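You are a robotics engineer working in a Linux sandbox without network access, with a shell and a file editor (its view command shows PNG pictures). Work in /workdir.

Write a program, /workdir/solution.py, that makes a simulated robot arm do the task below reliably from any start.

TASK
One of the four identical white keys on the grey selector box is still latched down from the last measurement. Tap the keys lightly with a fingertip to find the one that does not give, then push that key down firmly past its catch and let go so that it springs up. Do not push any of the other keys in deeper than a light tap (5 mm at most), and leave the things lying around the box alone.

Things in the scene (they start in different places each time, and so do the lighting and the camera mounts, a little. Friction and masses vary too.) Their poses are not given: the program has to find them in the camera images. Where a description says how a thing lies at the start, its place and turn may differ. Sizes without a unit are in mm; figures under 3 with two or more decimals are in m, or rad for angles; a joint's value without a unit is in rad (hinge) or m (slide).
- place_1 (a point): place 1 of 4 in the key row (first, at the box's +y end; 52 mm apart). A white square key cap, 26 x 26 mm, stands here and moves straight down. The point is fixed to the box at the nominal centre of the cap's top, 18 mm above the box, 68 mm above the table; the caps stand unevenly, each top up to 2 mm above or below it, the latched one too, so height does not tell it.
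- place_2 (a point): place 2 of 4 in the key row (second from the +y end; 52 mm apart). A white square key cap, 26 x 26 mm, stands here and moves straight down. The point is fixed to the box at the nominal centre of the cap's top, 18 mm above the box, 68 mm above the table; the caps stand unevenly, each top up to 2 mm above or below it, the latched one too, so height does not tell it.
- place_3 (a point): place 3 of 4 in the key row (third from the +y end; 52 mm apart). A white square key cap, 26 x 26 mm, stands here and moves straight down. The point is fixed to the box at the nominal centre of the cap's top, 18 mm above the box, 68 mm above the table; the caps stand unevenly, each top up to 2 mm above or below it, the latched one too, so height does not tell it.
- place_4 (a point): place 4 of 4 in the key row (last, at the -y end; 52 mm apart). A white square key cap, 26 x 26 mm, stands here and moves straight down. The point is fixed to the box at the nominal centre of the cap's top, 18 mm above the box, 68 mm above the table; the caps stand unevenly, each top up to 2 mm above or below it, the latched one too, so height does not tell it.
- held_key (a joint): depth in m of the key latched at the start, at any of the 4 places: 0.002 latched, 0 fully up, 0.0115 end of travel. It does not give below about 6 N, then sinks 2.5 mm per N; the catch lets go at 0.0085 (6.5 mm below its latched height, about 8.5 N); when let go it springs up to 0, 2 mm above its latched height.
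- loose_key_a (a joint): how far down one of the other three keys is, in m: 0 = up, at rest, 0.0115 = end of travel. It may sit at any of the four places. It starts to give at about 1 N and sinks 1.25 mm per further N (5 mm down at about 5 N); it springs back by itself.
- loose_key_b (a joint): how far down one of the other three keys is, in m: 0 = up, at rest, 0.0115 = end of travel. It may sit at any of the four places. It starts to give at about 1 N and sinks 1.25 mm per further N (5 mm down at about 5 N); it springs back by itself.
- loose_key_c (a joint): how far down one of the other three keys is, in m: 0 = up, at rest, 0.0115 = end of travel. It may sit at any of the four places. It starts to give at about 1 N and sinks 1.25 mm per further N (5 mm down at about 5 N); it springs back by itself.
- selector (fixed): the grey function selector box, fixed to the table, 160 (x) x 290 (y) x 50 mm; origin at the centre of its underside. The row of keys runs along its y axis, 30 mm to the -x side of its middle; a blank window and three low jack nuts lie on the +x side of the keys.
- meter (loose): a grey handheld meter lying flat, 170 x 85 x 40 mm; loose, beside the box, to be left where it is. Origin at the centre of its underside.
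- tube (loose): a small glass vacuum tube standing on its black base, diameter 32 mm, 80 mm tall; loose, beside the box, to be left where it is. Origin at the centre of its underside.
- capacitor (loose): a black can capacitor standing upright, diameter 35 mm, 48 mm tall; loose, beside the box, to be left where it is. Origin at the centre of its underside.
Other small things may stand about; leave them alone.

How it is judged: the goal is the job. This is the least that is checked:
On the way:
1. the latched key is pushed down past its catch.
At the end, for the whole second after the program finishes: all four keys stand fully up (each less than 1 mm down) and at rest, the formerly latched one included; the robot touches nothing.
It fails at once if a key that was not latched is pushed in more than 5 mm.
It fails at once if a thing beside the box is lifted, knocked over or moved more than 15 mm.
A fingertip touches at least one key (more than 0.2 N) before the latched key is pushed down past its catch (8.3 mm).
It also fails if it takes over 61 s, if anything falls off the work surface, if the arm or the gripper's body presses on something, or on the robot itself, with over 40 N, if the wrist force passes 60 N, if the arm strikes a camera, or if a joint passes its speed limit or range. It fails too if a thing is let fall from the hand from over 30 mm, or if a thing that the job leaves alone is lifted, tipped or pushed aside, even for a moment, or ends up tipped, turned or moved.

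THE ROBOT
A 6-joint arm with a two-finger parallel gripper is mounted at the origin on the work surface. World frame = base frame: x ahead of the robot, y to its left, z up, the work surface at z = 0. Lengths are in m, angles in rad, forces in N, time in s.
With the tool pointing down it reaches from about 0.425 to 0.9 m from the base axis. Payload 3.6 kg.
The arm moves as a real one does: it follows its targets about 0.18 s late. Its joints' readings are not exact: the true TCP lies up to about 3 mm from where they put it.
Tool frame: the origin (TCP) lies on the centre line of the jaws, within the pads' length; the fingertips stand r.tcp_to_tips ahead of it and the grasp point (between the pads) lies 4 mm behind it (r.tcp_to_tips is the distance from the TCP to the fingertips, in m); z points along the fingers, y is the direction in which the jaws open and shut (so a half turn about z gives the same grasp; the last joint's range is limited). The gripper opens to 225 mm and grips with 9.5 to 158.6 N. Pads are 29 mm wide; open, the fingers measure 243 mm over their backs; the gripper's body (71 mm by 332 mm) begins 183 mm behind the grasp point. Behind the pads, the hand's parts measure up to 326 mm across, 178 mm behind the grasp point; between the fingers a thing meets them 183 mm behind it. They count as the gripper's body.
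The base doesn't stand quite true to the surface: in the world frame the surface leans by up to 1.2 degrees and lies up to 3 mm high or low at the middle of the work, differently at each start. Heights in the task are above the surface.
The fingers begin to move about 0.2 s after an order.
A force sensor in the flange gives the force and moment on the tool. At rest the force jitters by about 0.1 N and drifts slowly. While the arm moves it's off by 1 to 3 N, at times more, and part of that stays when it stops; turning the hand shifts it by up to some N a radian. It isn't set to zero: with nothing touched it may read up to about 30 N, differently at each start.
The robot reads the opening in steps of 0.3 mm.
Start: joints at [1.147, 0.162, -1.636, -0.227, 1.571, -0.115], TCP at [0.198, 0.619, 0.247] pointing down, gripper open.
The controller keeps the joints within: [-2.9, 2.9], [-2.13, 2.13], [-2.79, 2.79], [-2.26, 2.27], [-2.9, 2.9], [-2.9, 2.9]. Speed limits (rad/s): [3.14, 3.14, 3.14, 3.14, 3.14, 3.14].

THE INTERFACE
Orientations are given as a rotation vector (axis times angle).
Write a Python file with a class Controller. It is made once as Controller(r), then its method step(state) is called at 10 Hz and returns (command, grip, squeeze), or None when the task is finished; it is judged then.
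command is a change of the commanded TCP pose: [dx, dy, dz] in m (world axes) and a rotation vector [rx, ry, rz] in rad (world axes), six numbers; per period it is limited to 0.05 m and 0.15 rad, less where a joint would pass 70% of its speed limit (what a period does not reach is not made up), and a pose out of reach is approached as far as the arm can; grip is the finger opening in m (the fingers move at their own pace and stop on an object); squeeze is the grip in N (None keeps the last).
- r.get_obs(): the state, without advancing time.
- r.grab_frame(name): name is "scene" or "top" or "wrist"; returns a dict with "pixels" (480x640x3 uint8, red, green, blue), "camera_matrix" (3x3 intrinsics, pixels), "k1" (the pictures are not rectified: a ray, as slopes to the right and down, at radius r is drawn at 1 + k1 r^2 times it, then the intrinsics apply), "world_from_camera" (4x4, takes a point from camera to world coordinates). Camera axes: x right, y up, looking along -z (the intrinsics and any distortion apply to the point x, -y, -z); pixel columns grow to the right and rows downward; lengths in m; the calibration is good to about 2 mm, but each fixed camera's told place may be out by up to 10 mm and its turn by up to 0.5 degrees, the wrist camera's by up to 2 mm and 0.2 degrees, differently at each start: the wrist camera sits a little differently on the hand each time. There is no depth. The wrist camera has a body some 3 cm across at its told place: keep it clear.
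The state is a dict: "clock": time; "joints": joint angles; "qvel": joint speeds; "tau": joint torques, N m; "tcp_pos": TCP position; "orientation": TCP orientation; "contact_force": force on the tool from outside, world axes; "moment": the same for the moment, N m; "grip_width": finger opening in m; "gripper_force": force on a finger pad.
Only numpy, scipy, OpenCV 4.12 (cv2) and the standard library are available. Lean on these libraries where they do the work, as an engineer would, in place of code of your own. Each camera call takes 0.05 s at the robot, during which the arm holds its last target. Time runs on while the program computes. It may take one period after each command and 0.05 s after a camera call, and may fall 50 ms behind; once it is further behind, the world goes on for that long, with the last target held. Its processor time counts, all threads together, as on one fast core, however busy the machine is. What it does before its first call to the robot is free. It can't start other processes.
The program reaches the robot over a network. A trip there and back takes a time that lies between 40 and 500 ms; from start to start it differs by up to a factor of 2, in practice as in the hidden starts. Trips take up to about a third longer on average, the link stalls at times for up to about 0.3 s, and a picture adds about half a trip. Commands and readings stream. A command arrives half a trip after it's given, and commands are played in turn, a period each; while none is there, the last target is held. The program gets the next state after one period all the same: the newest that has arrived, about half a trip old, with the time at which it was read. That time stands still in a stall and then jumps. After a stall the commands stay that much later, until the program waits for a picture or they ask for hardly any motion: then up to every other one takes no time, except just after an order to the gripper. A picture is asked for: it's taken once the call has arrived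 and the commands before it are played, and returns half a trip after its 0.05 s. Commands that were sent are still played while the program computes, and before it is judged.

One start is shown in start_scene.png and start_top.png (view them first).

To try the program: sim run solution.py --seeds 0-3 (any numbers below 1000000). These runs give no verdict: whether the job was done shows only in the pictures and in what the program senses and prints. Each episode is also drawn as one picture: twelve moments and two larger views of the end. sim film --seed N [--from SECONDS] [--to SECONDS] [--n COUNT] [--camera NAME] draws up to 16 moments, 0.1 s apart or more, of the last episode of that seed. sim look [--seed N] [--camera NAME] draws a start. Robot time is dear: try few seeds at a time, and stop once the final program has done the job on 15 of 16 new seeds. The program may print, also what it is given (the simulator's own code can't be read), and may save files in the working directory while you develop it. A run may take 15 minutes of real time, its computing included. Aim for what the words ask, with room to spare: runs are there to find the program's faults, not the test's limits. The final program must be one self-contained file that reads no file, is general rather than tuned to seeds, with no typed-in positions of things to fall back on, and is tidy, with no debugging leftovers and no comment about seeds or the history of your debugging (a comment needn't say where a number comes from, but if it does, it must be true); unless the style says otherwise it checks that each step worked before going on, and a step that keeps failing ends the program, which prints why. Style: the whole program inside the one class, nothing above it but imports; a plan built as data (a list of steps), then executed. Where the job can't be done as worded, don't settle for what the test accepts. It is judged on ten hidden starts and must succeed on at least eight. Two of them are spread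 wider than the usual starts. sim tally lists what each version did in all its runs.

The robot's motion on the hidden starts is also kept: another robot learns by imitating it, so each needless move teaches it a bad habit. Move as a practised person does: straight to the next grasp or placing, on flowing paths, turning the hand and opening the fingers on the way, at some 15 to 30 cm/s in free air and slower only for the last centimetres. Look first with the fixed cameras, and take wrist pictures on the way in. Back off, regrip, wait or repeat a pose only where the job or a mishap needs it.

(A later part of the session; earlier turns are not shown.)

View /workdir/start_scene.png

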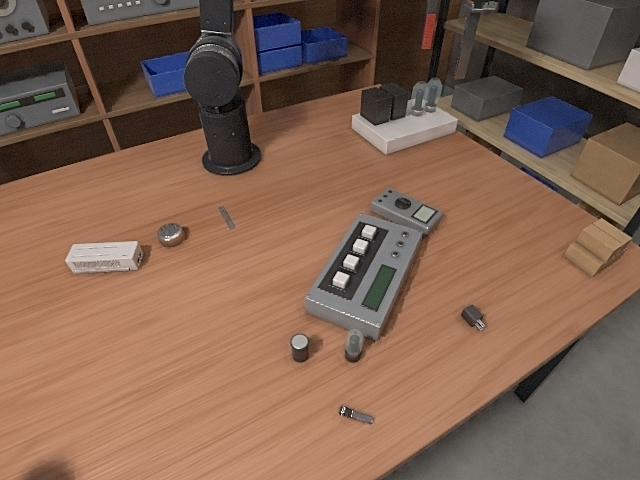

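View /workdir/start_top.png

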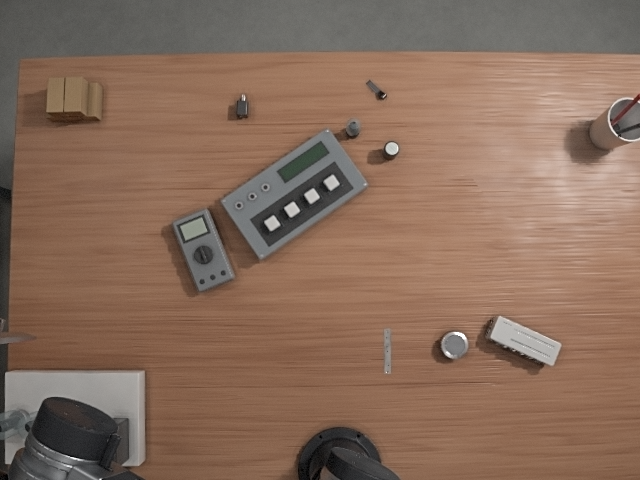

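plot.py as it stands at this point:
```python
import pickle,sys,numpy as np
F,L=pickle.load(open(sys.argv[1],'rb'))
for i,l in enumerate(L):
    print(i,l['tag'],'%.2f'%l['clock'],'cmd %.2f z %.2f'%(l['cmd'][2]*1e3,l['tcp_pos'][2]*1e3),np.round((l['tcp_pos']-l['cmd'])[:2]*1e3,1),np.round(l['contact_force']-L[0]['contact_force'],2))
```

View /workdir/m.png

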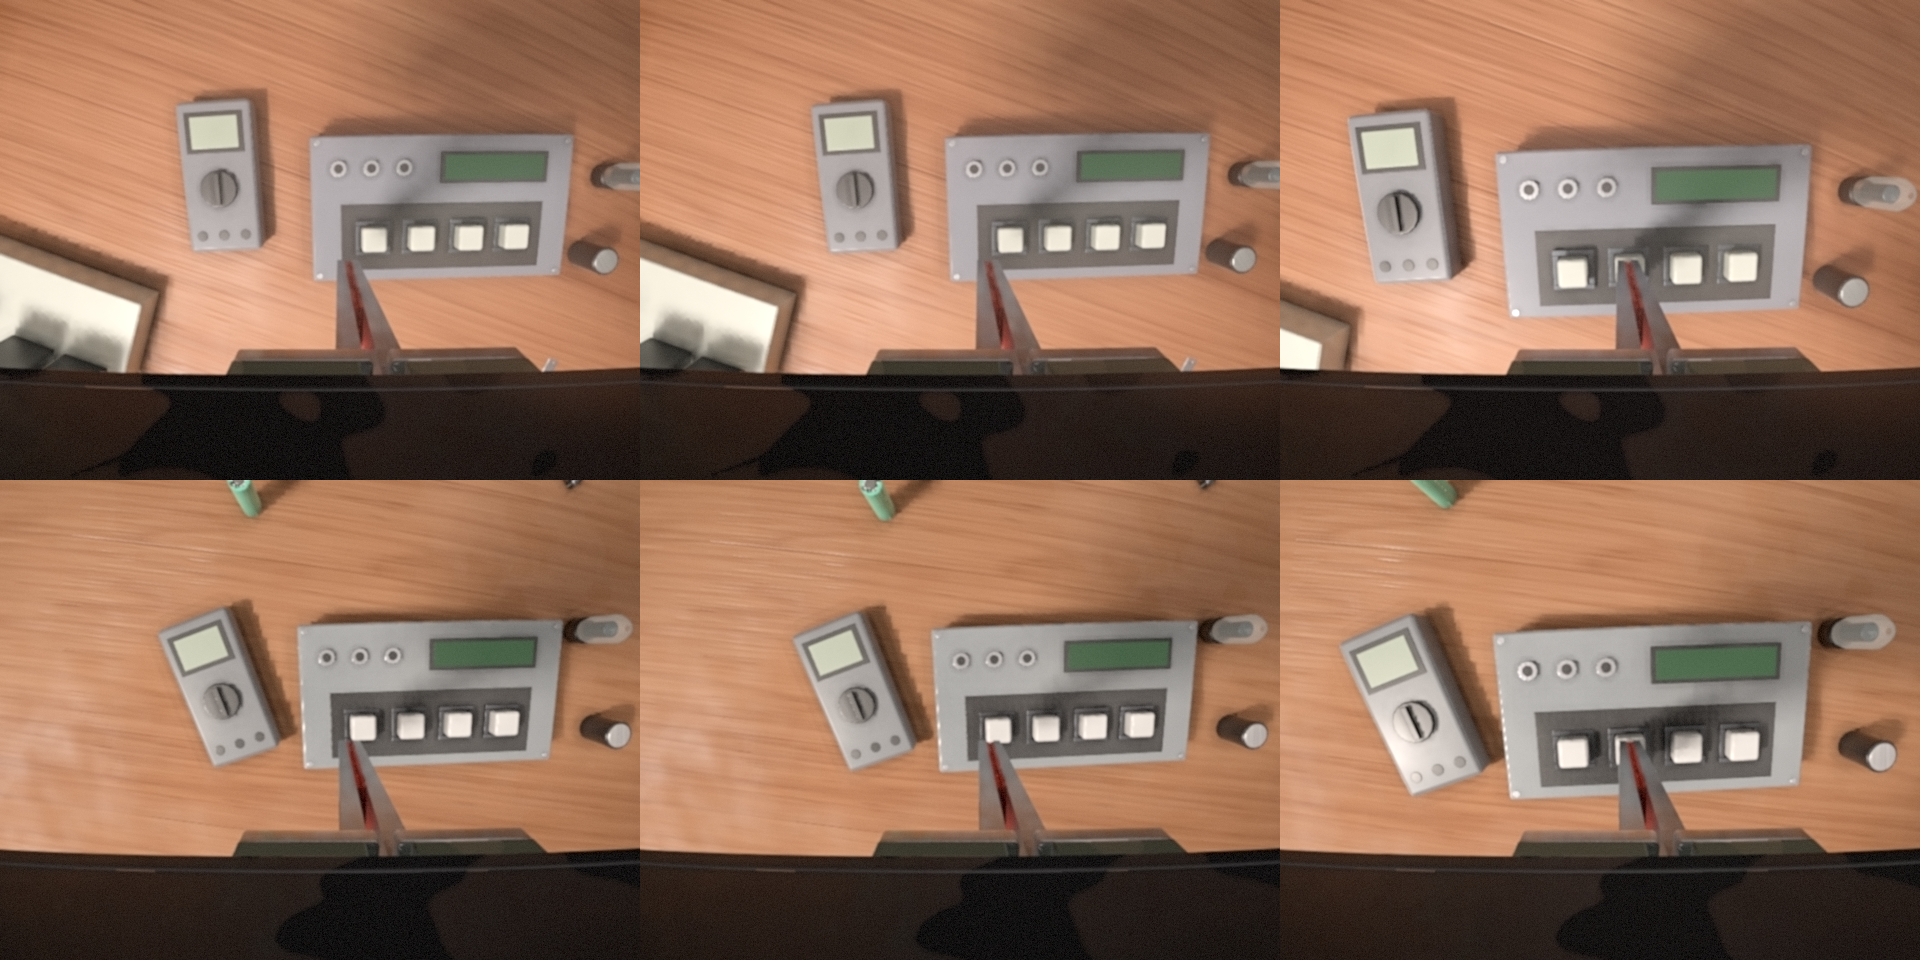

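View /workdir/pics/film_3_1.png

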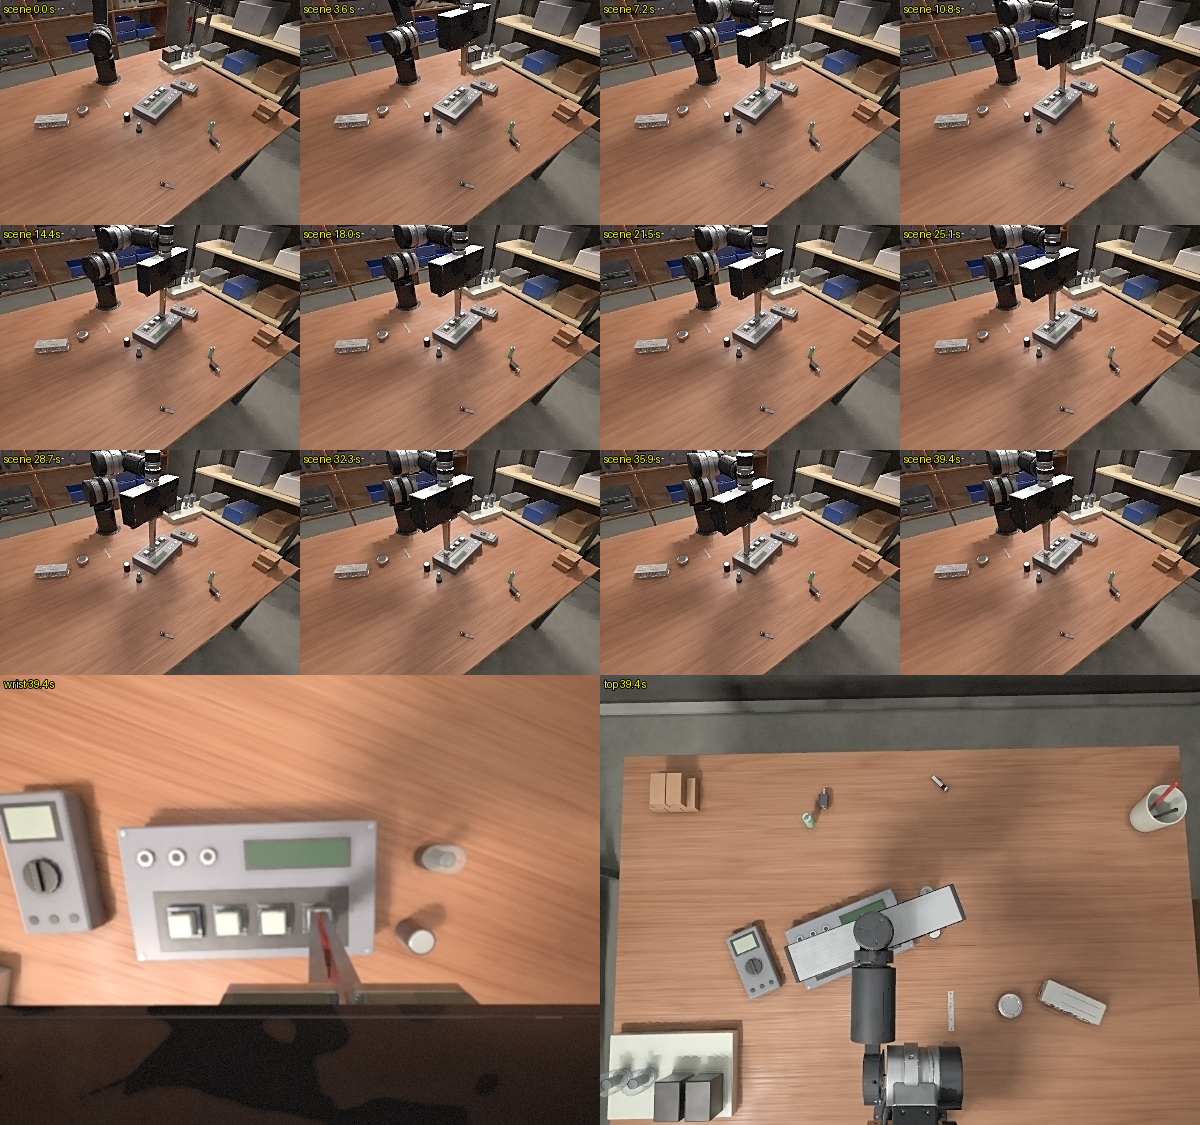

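```bash
cd /workdir; python3 plot.py d/q1.pkl | awk '$2 ~ /dn2|hold2|push2|rel2|up2|dn3|hold3/' | cut -c1-90; python3 -c "
import pickle,numpy as np
np.set_printoptions(precision=4,suppress=True)
for q in (0,1):
  F,L=pickle.load(open(f'd/q{q}.pkl','rb'))
  for i in (0,40,100,212,290,355): l=L[min(i,len(L)-1)];print(l['joints'],l['tcp_pos'],np.hypot(*l['tcp_pos'][:2]),l['tcp_pos']-l['cmd'])
"
```

```text
196 dn2 20.63 cmd 86.70 z 87.49 [0.1 0.2] [ 6.33 -5.27  0.09]
197 dn2 20.91 cmd 86.40 z 87.50 [0.1 0.2] [ 6.22 -5.04  0.21]
198 dn2 21.02 cmd 86.10 z 87.49 [0.1 0.2] [ 6.05 -5.06  0.34]
199 dn2 21.12 cmd 85.80 z 87.42 [0.1 0.2] [ 7.33 -4.93  1.42]
200 dn2 21.22 cmd 85.50 z 86.95 [-0.1  0.2] [ 6.67 -5.47  0.67]
201 dn2 21.32 cmd 85.20 z 86.56 [-0.2  0.3] [ 6.33 -5.32  0.26]
202 dn2 21.41 cmd 84.90 z 86.27 [-0.4  0.3] [ 6.01 -4.73  0.77]
203 dn2 21.52 cmd 84.60 z 86.10 [-0.2  0.3] [ 5.86 -4.83  0.11]
204 dn2 21.62 cmd 84.30 z 86.45 [0.7 0.1] [ 6.16 -5.14  0.17]
205 dn2 21.72 cmd 84.00 z 86.68 [ 1.4 -0. ] [ 6.26 -5.35  0.2 ]
206 dn2 21.82 cmd 83.70 z 86.77 [ 1.9 -0.1] [ 6.53 -5.31  0.15]
207 dn2 21.92 cmd 83.40 z 86.68 [ 2.2 -0.1] [ 6.12 -5.34  1.51]
208 dn2 22.02 cmd 83.10 z 85.61 [1.3 0. ] [ 5.91 -5.27  0.24]
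209 dn2 22.12 cmd 82.80 z 84.90 [0.8 0.1] [ 6.35 -5.68  0.34]
210 dn2 22.15 cmd 82.50 z 84.71 [0.6 0.1] [ 6.04 -5.34  0.02]
211 dn2 22.15 cmd 82.20 z 84.71 [0.6 0.1] [ 6.04 -5.34  0.02]
212 dn2 22.42 cmd 81.90 z 83.73 [0.2 0.2] [ 6.2  -5.4   0.38]
213 dn2 22.52 cmd 81.60 z 83.61 [0.2 0.2] [ 6.31 -5.36  0.4 ]
214 dn2 22.62 cmd 81.30 z 83.40 [0.1 0.2] [ 6.07 -5.51  0.55]
215 dn2 22.72 cmd 81.00 z 83.12 [0.1 0.2] [ 6.3  -5.61  0.46]
216 dn2 22.82 cmd 80.70 z 82.79 [0.1 0.2] [ 6.39 -4.94  0.14]
217 dn2 22.93 cmd 80.40 z 82.49 [0.1 0.2] [ 6.38 -5.2   0.66]
218 dn2 23.01 cmd 80.10 z 82.25 [0.1 0.2] [ 6.04 -5.29  0.61]
219 dn2 23.12 cmd 79.80 z 81.88 [0.1 0.2] [ 6.11 -5.64  0.84]
220 dn2 23.21 cmd 79.50 z 81.65 [0.1 0.2] [ 6.14 -5.43  0.47]
221 dn2 23.32 cmd 79.20 z 81.30 [0.1 0.2] [ 6.16 -5.41  0.51]
222 dn2 23.42 cmd 78.90 z 81.00 [0.1 0.2] [ 6.09 -5.39  0.5 ]
223 dn2 23.52 cmd 78.60 z 80.68 [0.1 0.2] [ 6.21 -5.3   0.52]
224 dn2 23.62 cmd 78.30 z 80.40 [0.1 0.2] [ 6.44 -5.73  0.41]
225 dn2 23.73 cmd 78.00 z 80.12 [0.1 0.2] [ 6.04 -5.75  0.67]
226 dn2 23.81 cmd 77.70 z 79.84 [0.1 0.2] [ 6.23 -5.62  0.5 ]
227 dn2 23.93 cmd 77.40 z 79.51 [0.1 0.2] [ 6.32 -5.85  0.3 ]
228 dn2 24.02 cmd 77.10 z 79.19 [0.1 0.2] [ 6.04 -5.39  0.27]
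229 dn2 24.06 cmd 76.80 z 79.09 [0.1 0.2] [ 6.12 -5.62  0.11]
230 dn2 24.06 cmd 76.50 z 79.09 [0.1 0.2] [ 6.12 -5.62  0.11]
231 dn2 24.32 cmd 76.20 z 78.30 [0.1 0.2] [ 6.22 -5.69  0.48]
232 dn2 24.43 cmd 75.90 z 78.00 [0.1 0.2] [ 6.39 -5.88  0.79]
233 dn2 24.50 cmd 75.60 z 77.75 [0.1 0.2] [ 6.14 -5.98  0.46]
234 dn2 24.62 cmd 75.30 z 77.38 [0.1 0.5] [ 6.42 -5.58  0.77]
235 dn2 24.73 cmd 75.00 z 77.08 [0.1 0.5] [ 5.58 -5.37  0.59]
236 dn2 24.82 cmd 74.70 z 76.80 [0.1 0.4] [ 5.39 -5.24  1.73]
237 hold2 24.93 cmd 74.70 z 76.62 [0.2 0.5] [ 1.81 -4.52  6.61]
238 hold2 25.02 cmd 74.70 z 76.35 [0.2 0.5] [ 1.82 -4.58  6.8 ]
239 hold2 25.12 cmd 74.70 z 76.09 [0.2 0.4] [ 1.72 -4.78  6.77]
240 hold2 25.23 cmd 74.70 z 75.77 [0.2 0.5] [ 1.95 -4.61  6.86]
241 hold2 25.32 cmd 74.70 z 75.52 [0.2 0.5] [ 1.72 -4.43  6.96]
242 hold2 25.40 cmd 74.70 z 75.44 [0.2 0.5] [ 1.74 -4.47  6.99]
243 hold2 25.52 cmd 74.70 z 75.40 [0.2 0.5] [ 1.73 -4.18  6.96]
244 hold2 25.62 cmd 74.70 z 75.36 [0.2 0.5] [ 1.74 -4.48  7.12]
245 hold2 25.72 cmd 74.70 z 75.37 [0.2 0.5] [ 1.52 -4.1   7.  ]
246 hold2 25.78 cmd 74.70 z 75.39 [0.2 0.5] [ 1.87 -4.15  7.15]
247 push2 25.78 cmd 74.20 z 75.39 [0.2 0.5] [ 1.87 -4.15  7.15]
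248 push2 26.02 cmd 73.70 z 75.38 [0.2 0.4] [ 1.71 -4.32  7.08]
249 push2 26.11 cmd 73.20 z 75.37 [0.2 0.5] [ 1.8  -4.38  7.31]
250 push2 26.22 cmd 72.70 z 75.27 [0.3 0.4] [ 1.09 -4.07  7.69]
251 push2 26.32 cmd 72.20 z 74.73 [0.3 0.4] [ 1.66 -4.38  7.3 ]
252 push2 26.42 cmd 71.70 z 74.28 [0.3 0.5] [ 1.86 -4.45  7.5 ]
253 push2 26.52 cmd 71.20 z 73.75 [0.3 0.5] [ 1.52 -3.77  7.7 ]
254 push2 26.62 cmd 70.70 z 73.31 [0.3 0.5] [ 1.23 -3.9   7.92]
255 push2 26.72 cmd 70.20 z 72.78 [0.3 0.5] [ 1.29 -3.84  8.  ]
256 push2 26.82 cmd 69.70 z 72.28 [0.2 0.4] [ 1.13 -3.84  8.31]
257 push2 26.92 cmd 69.20 z 71.79 [0.3 0.5] [ 1.13 -3.47  8.36]
258 push2 26.92 cmd 68.70 z 71.79 [0.3 0.5] [ 1.13 -3.47  8.36]
259 push2 26.92 cmd 68.20 z 71.79 [0.3 0.5] [ 1.13 -3.47  8.36]
260 push2 27.22 cmd 67.70 z 70.59 [0.3 0.5] [ 0.95 -3.05  8.86]
261 push2 27.32 cmd 67.20 z 70.39 [0.3 0.5] [ 1.08 -2.78  8.88]
262 push2 27.42 cmd 66.70 z 69.98 [0.3 0.5] [ 1.02 -2.81  9.14]
263 push2 27.52 cmd 66.70 z 69.51 [0.2 0.5] [ 1.09 -3.06  9.46]
264 push2 27.62 cmd 66.70 z 69.03 [0.3 0.5] [ 0.6  -3.69  9.72]
265 push2 27.73 cmd 66.70 z 68.52 [0.3 0.5] [ 0.28 -3.42  9.49]
266 push2 27.82 cmd 66.70 z 68.06 [0.2 0.5] [ 0.37 -3.36  9.88]
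267 push2 27.93 cmd 66.70 z 67.70 [0.3 0.5] [ 0.13 -3.44  9.94]
268 push2 28.02 cmd 66.70 z 67.56 [0.2 0.5] [ 0.2  -3.19  9.96]
269 push2 28.12 cmd 66.70 z 67.51 [0.3 0.5] [ 0.22 -2.98  9.88]
270 push2 28.23 cmd 66.70 z 67.47 [0.2 0.5] [ 0.03 -3.18 10.09]
271 rel2 28.31 cmd 67.30 z 67.49 [0.3 0.5] [ 0.   -3.28 10.07]
272 rel2 28.42 cmd 67.90 z 67.47 [0.2 0.5] [-0.21 -2.99 10.28]
273 rel2 28.42 cmd 68.50 z 67.47 [0.2 0.5] [-0.21 -2.99 10.28]
274 rel2 28.42 cmd 69.10 z 67.47 [0.2 0.5] [-0.21 -2.99 10.28]
275 rel2 28.73 cmd 69.70 z 67.52 [0.3 0.5] [-0.07 -3.17 10.18]
276 rel2 28.82 cmd 70.30 z 67.52 [0.3 0.5] [-0.24 -3.13 10.05]
277 rel2 28.93 cmd 70.90 z 67.48 [0.3 0.5] [ 0.02 -3.29 10.17]
278 rel2 29.00 cmd 71.50 z 67.47 [0.3 0.5] [ 0.25 -3.17 10.1 ]
279 rel2 29.12 cmd 72.10 z 67.47 [0.2 0.5] [ 0.1  -3.1  10.16]
280 rel2 29.22 cmd 72.70 z 67.42 [0.1 0.5] [ 6.03 -4.23  9.88]
281 rel2 29.32 cmd 73.30 z 67.34 [0.  0.6] [13.42 -5.29 10.29]
282 rel2 29.41 cmd 73.90 z 67.31 [-0.3  0.6] [13.91 -6.6  10.57]
283 rel2 29.50 cmd 74.50 z 67.46 [-0.8  0.6] [13.94 -6.35  9.95]
284 rel2 29.62 cmd 75.10 z 67.73 [-1.4  0.7] [13.13 -6.62  8.98]
285 rel2 29.73 cmd 75.70 z 68.32 [-1.4  0.7] [12.84 -6.81  9.05]
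286 rel2 29.82 cmd 76.30 z 68.93 [-1.3  0.7] [13.02 -6.61  9.08]
287 rel2 29.92 cmd 76.90 z 69.44 [-1.4  0.7] [13.09 -6.87  8.48]
288 rel2 30.02 cmd 77.50 z 70.11 [-1.3  0.7] [12.98 -7.28  8.52]
289 rel2 30.12 cmd 78.10 z 70.70 [-1.3  0.7] [13.13 -7.53  8.44]
290 rel2 30.15 cmd 78.70 z 70.82 [-1.4  0.7] [13.09 -7.86  8.33]
291 up2 30.15 cmd 79.26 z 70.82 [-1.4  0.7] [13.09 -7.86  8.33]
292 up2 30.43 cmd 80.78 z 72.20 [-1.6  0.7] [12.77 -7.26  7.25]
293 up2 30.52 cmd 82.85 z 72.81 [-1.6  0.7] [12.83 -7.63  7.29]
294 up2 30.61 cmd 84.93 z 73.27 [-1.7  0.8] [12.3  -7.55  7.19]
295 up2 30.73 cmd 86.44 z 73.77 [-1.9  0.8] [11.64 -6.89  6.86]
296 up2 30.82 cmd 87.00 z 74.36 [-1.9  0.8] [12.24 -7.33  6.63]
315 dn3 32.73 cmd 86.50 z 87.48 [0.1 0.5] [ 6.13 -5.21  0.39]
316 dn3 33.00 cmd 86.00 z 87.51 [0.2 0.5] [ 6.02 -5.24  0.47]
317 dn3 33.10 cmd 85.50 z 87.38 [0.1 0.5] [ 6.   -5.02  0.67]
318 dn3 33.20 cmd 85.00 z 87.06 [-0.   0.5] [ 6.26 -5.26  0.44]
319 dn3 33.29 cmd 84.50 z 86.66 [-0.1  0.5] [ 6.26 -4.93  0.48]
320 dn3 33.40 cmd 84.00 z 86.09 [-0.3  0.6] [ 6.28 -5.09  0.48]
321 dn3 33.50 cmd 83.50 z 85.95 [0.1 0.5] [ 6.15 -4.81  0.42]
322 dn3 33.60 cmd 83.00 z 86.30 [1.3 0.2] [ 6.52 -5.61  0.09]
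323 dn3 33.70 cmd 82.50 z 86.43 [ 2.1 -0. ] [ 6.26 -5.29  0.47]
324 dn3 33.79 cmd 82.00 z 86.19 [ 2.3 -0.2] [ 6.61 -6.05  1.13]
325 dn3 33.89 cmd 81.50 z 84.94 [ 1.4 -0.2] [ 6.24 -6.    0.87]
326 dn3 34.00 cmd 81.00 z 83.86 [0.8 0. ] [ 6.39 -5.98  0.82]
327 dn3 34.10 cmd 80.50 z 83.10 [0.5 0.1] [ 6.27 -5.65  0.56]
328 dn3 34.20 cmd 80.00 z 82.47 [0.3 0.1] [ 6.34 -5.63  0.29]
329 dn3 34.30 cmd 79.50 z 81.88 [0.2 0.2] [ 6.22 -5.65  0.33]
330 dn3 34.39 cmd 79.00 z 81.38 [0.1 0.2] [ 6.14 -5.81  0.46]
331 dn3 34.39 cmd 78.50 z 81.38 [0.1 0.2] [ 6.14 -5.81  0.46]
332 dn3 34.59 cmd 78.00 z 80.36 [0.1 0.2] [ 6.16 -5.79  0.56]
333 dn3 34.69 cmd 77.50 z 80.12 [0.1 0.2] [ 6.22 -5.62  0.93]
334 dn3 34.79 cmd 77.00 z 79.80 [0.1 0.2] [ 6.44 -5.27  0.83]
335 dn3 34.89 cmd 76.50 z 79.35 [0.1 0.2] [ 6.22 -5.16  0.75]
336 dn3 34.99 cmd 76.00 z 78.88 [0.1 0.2] [ 6.4  -5.6   0.28]
337 dn3 35.10 cmd 75.50 z 78.33 [0.1 0.2] [ 6.63 -5.66  0.69]
338 dn3 35.20 cmd 75.00 z 77.82 [0.1 0.2] [ 6.08 -5.38  0.55]
339 dn3 35.30 cmd 74.50 z 77.33 [0.1 0.2] [ 5.74 -5.63  0.87]
340 dn3 35.39 cmd 74.00 z 76.91 [0.1 0.2] [ 5.62 -5.39  1.5 ]
341 dn3 35.50 cmd 73.50 z 76.39 [0.1 0.2] [ 5.22 -5.38  2.3 ]
342 dn3 35.59 cmd 73.00 z 75.92 [0.1 0.2] [ 5.09 -5.38  2.42]
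343 hold3 35.70 cmd 73.00 z 75.38 [0.1 0.2] [ 4.61 -4.93  2.84]
344 hold3 35.80 cmd 73.00 z 74.86 [0.1 0.2] [ 4.62 -4.65  3.18]
345 hold3 35.89 cmd 73.00 z 74.40 [0.1 0.2] [ 4.23 -4.5   3.86]
346 hold3 35.98 cmd 73.00 z 74.04 [0.1 0.2] [ 4.18 -4.59  4.11]
347 hold3 36.08 cmd 73.00 z 73.68 [0.1 0.2] [ 4.16 -4.19  4.42]
348 hold3 36.20 cmd 73.00 z 73.59 [0.1 0.2] [ 4.07 -4.31  4.71]
349 hold3 36.30 cmd 73.00 z 73.55 [0.1 0.2] [ 4.1  -4.    4.61]
350 hold3 36.39 cmd 73.00 z 73.52 [0.1 0.2] [ 4.27 -4.16  4.61]
351 hold3 36.50 cmd 73.00 z 73.52 [0.1 0.2] [ 4.18 -3.98  4.7 ]
352 hold3 36.60 cmd 73.00 z 73.51 [0.1 0.2] [ 4.21 -3.99  4.63]
[ 1.1467  0.1619 -1.6363 -0.2264  1.5708 -0.1153] [0.1974 0.619  0.246 ] 0.6497407516331339 [-0.0004  0.0009  0.0002]
[ 0.3812 -0.2948 -2.3574 -0.4929  1.5708  0.0322] [0.3623 0.2258 0.1485] 0.4268465637077605 [0.0001 0.0003 0.0005]
[ 0.3206 -0.1105 -2.4957 -0.8158  1.5702 -0.0285] [0.3851 0.2064 0.0766] 0.43690617459176073 [0.0003 0.0001 0.0007]
[ 0.2002 -0.1058 -2.5092 -0.8335  1.571  -0.1489] [0.4044 0.1584 0.0725] 0.43429418338316234 [0.0001 0.0003 0.0005]
[ 0.0825 -0.1012 -2.4977 -0.8267  1.571  -0.2666] [0.4239 0.1102 0.0743] 0.4379464846319088 [0.0001 0.0003 0.0005]
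[-0.0293 -0.0693 -2.4807 -0.8416  1.571  -0.3783] [0.4434 0.0619 0.072 ] 0.4476541099225426 [0.0001 0.0002 0.0005]
[ 1.1467  0.1618 -1.6363 -0.2264  1.5708 -0.1154] [0.1974 0.619  0.2461] 0.6497467670228674 [-0.0008  0.0012  0.0002]
[ 0.0564 -0.02   -2.1445 -0.5547  1.5708 -0.0829] [0.5207 0.1043 0.1485] 0.531055809940792 [0.0001 0.0003 0.0005]
[ 0.0326  0.1184 -2.2662 -0.8149  1.5708 -0.107 ] [0.5259 0.092  0.0763] 0.5338777547760744 [0.0001 0.0003 0.0016]
[-0.1567  0.126  -2.2262 -0.7824  1.5708 -0.2963] [ 0.5449 -0.0104  0.0837] 0.5450320203754359 [0.0002 0.0002 0.0018]
[-0.1567  0.151  -2.2459 -0.8241  1.5716 -0.2963] [ 0.5434 -0.0098  0.0708] 0.543465720237694 [-0.0014  0.0007 -0.0079]
[-0.245   0.1735 -2.2084 -0.812   1.5709 -0.3846] [ 0.5543 -0.0615  0.0735] 0.5577093825218222 [ 0.0001  0.0002 -0.0065]
```

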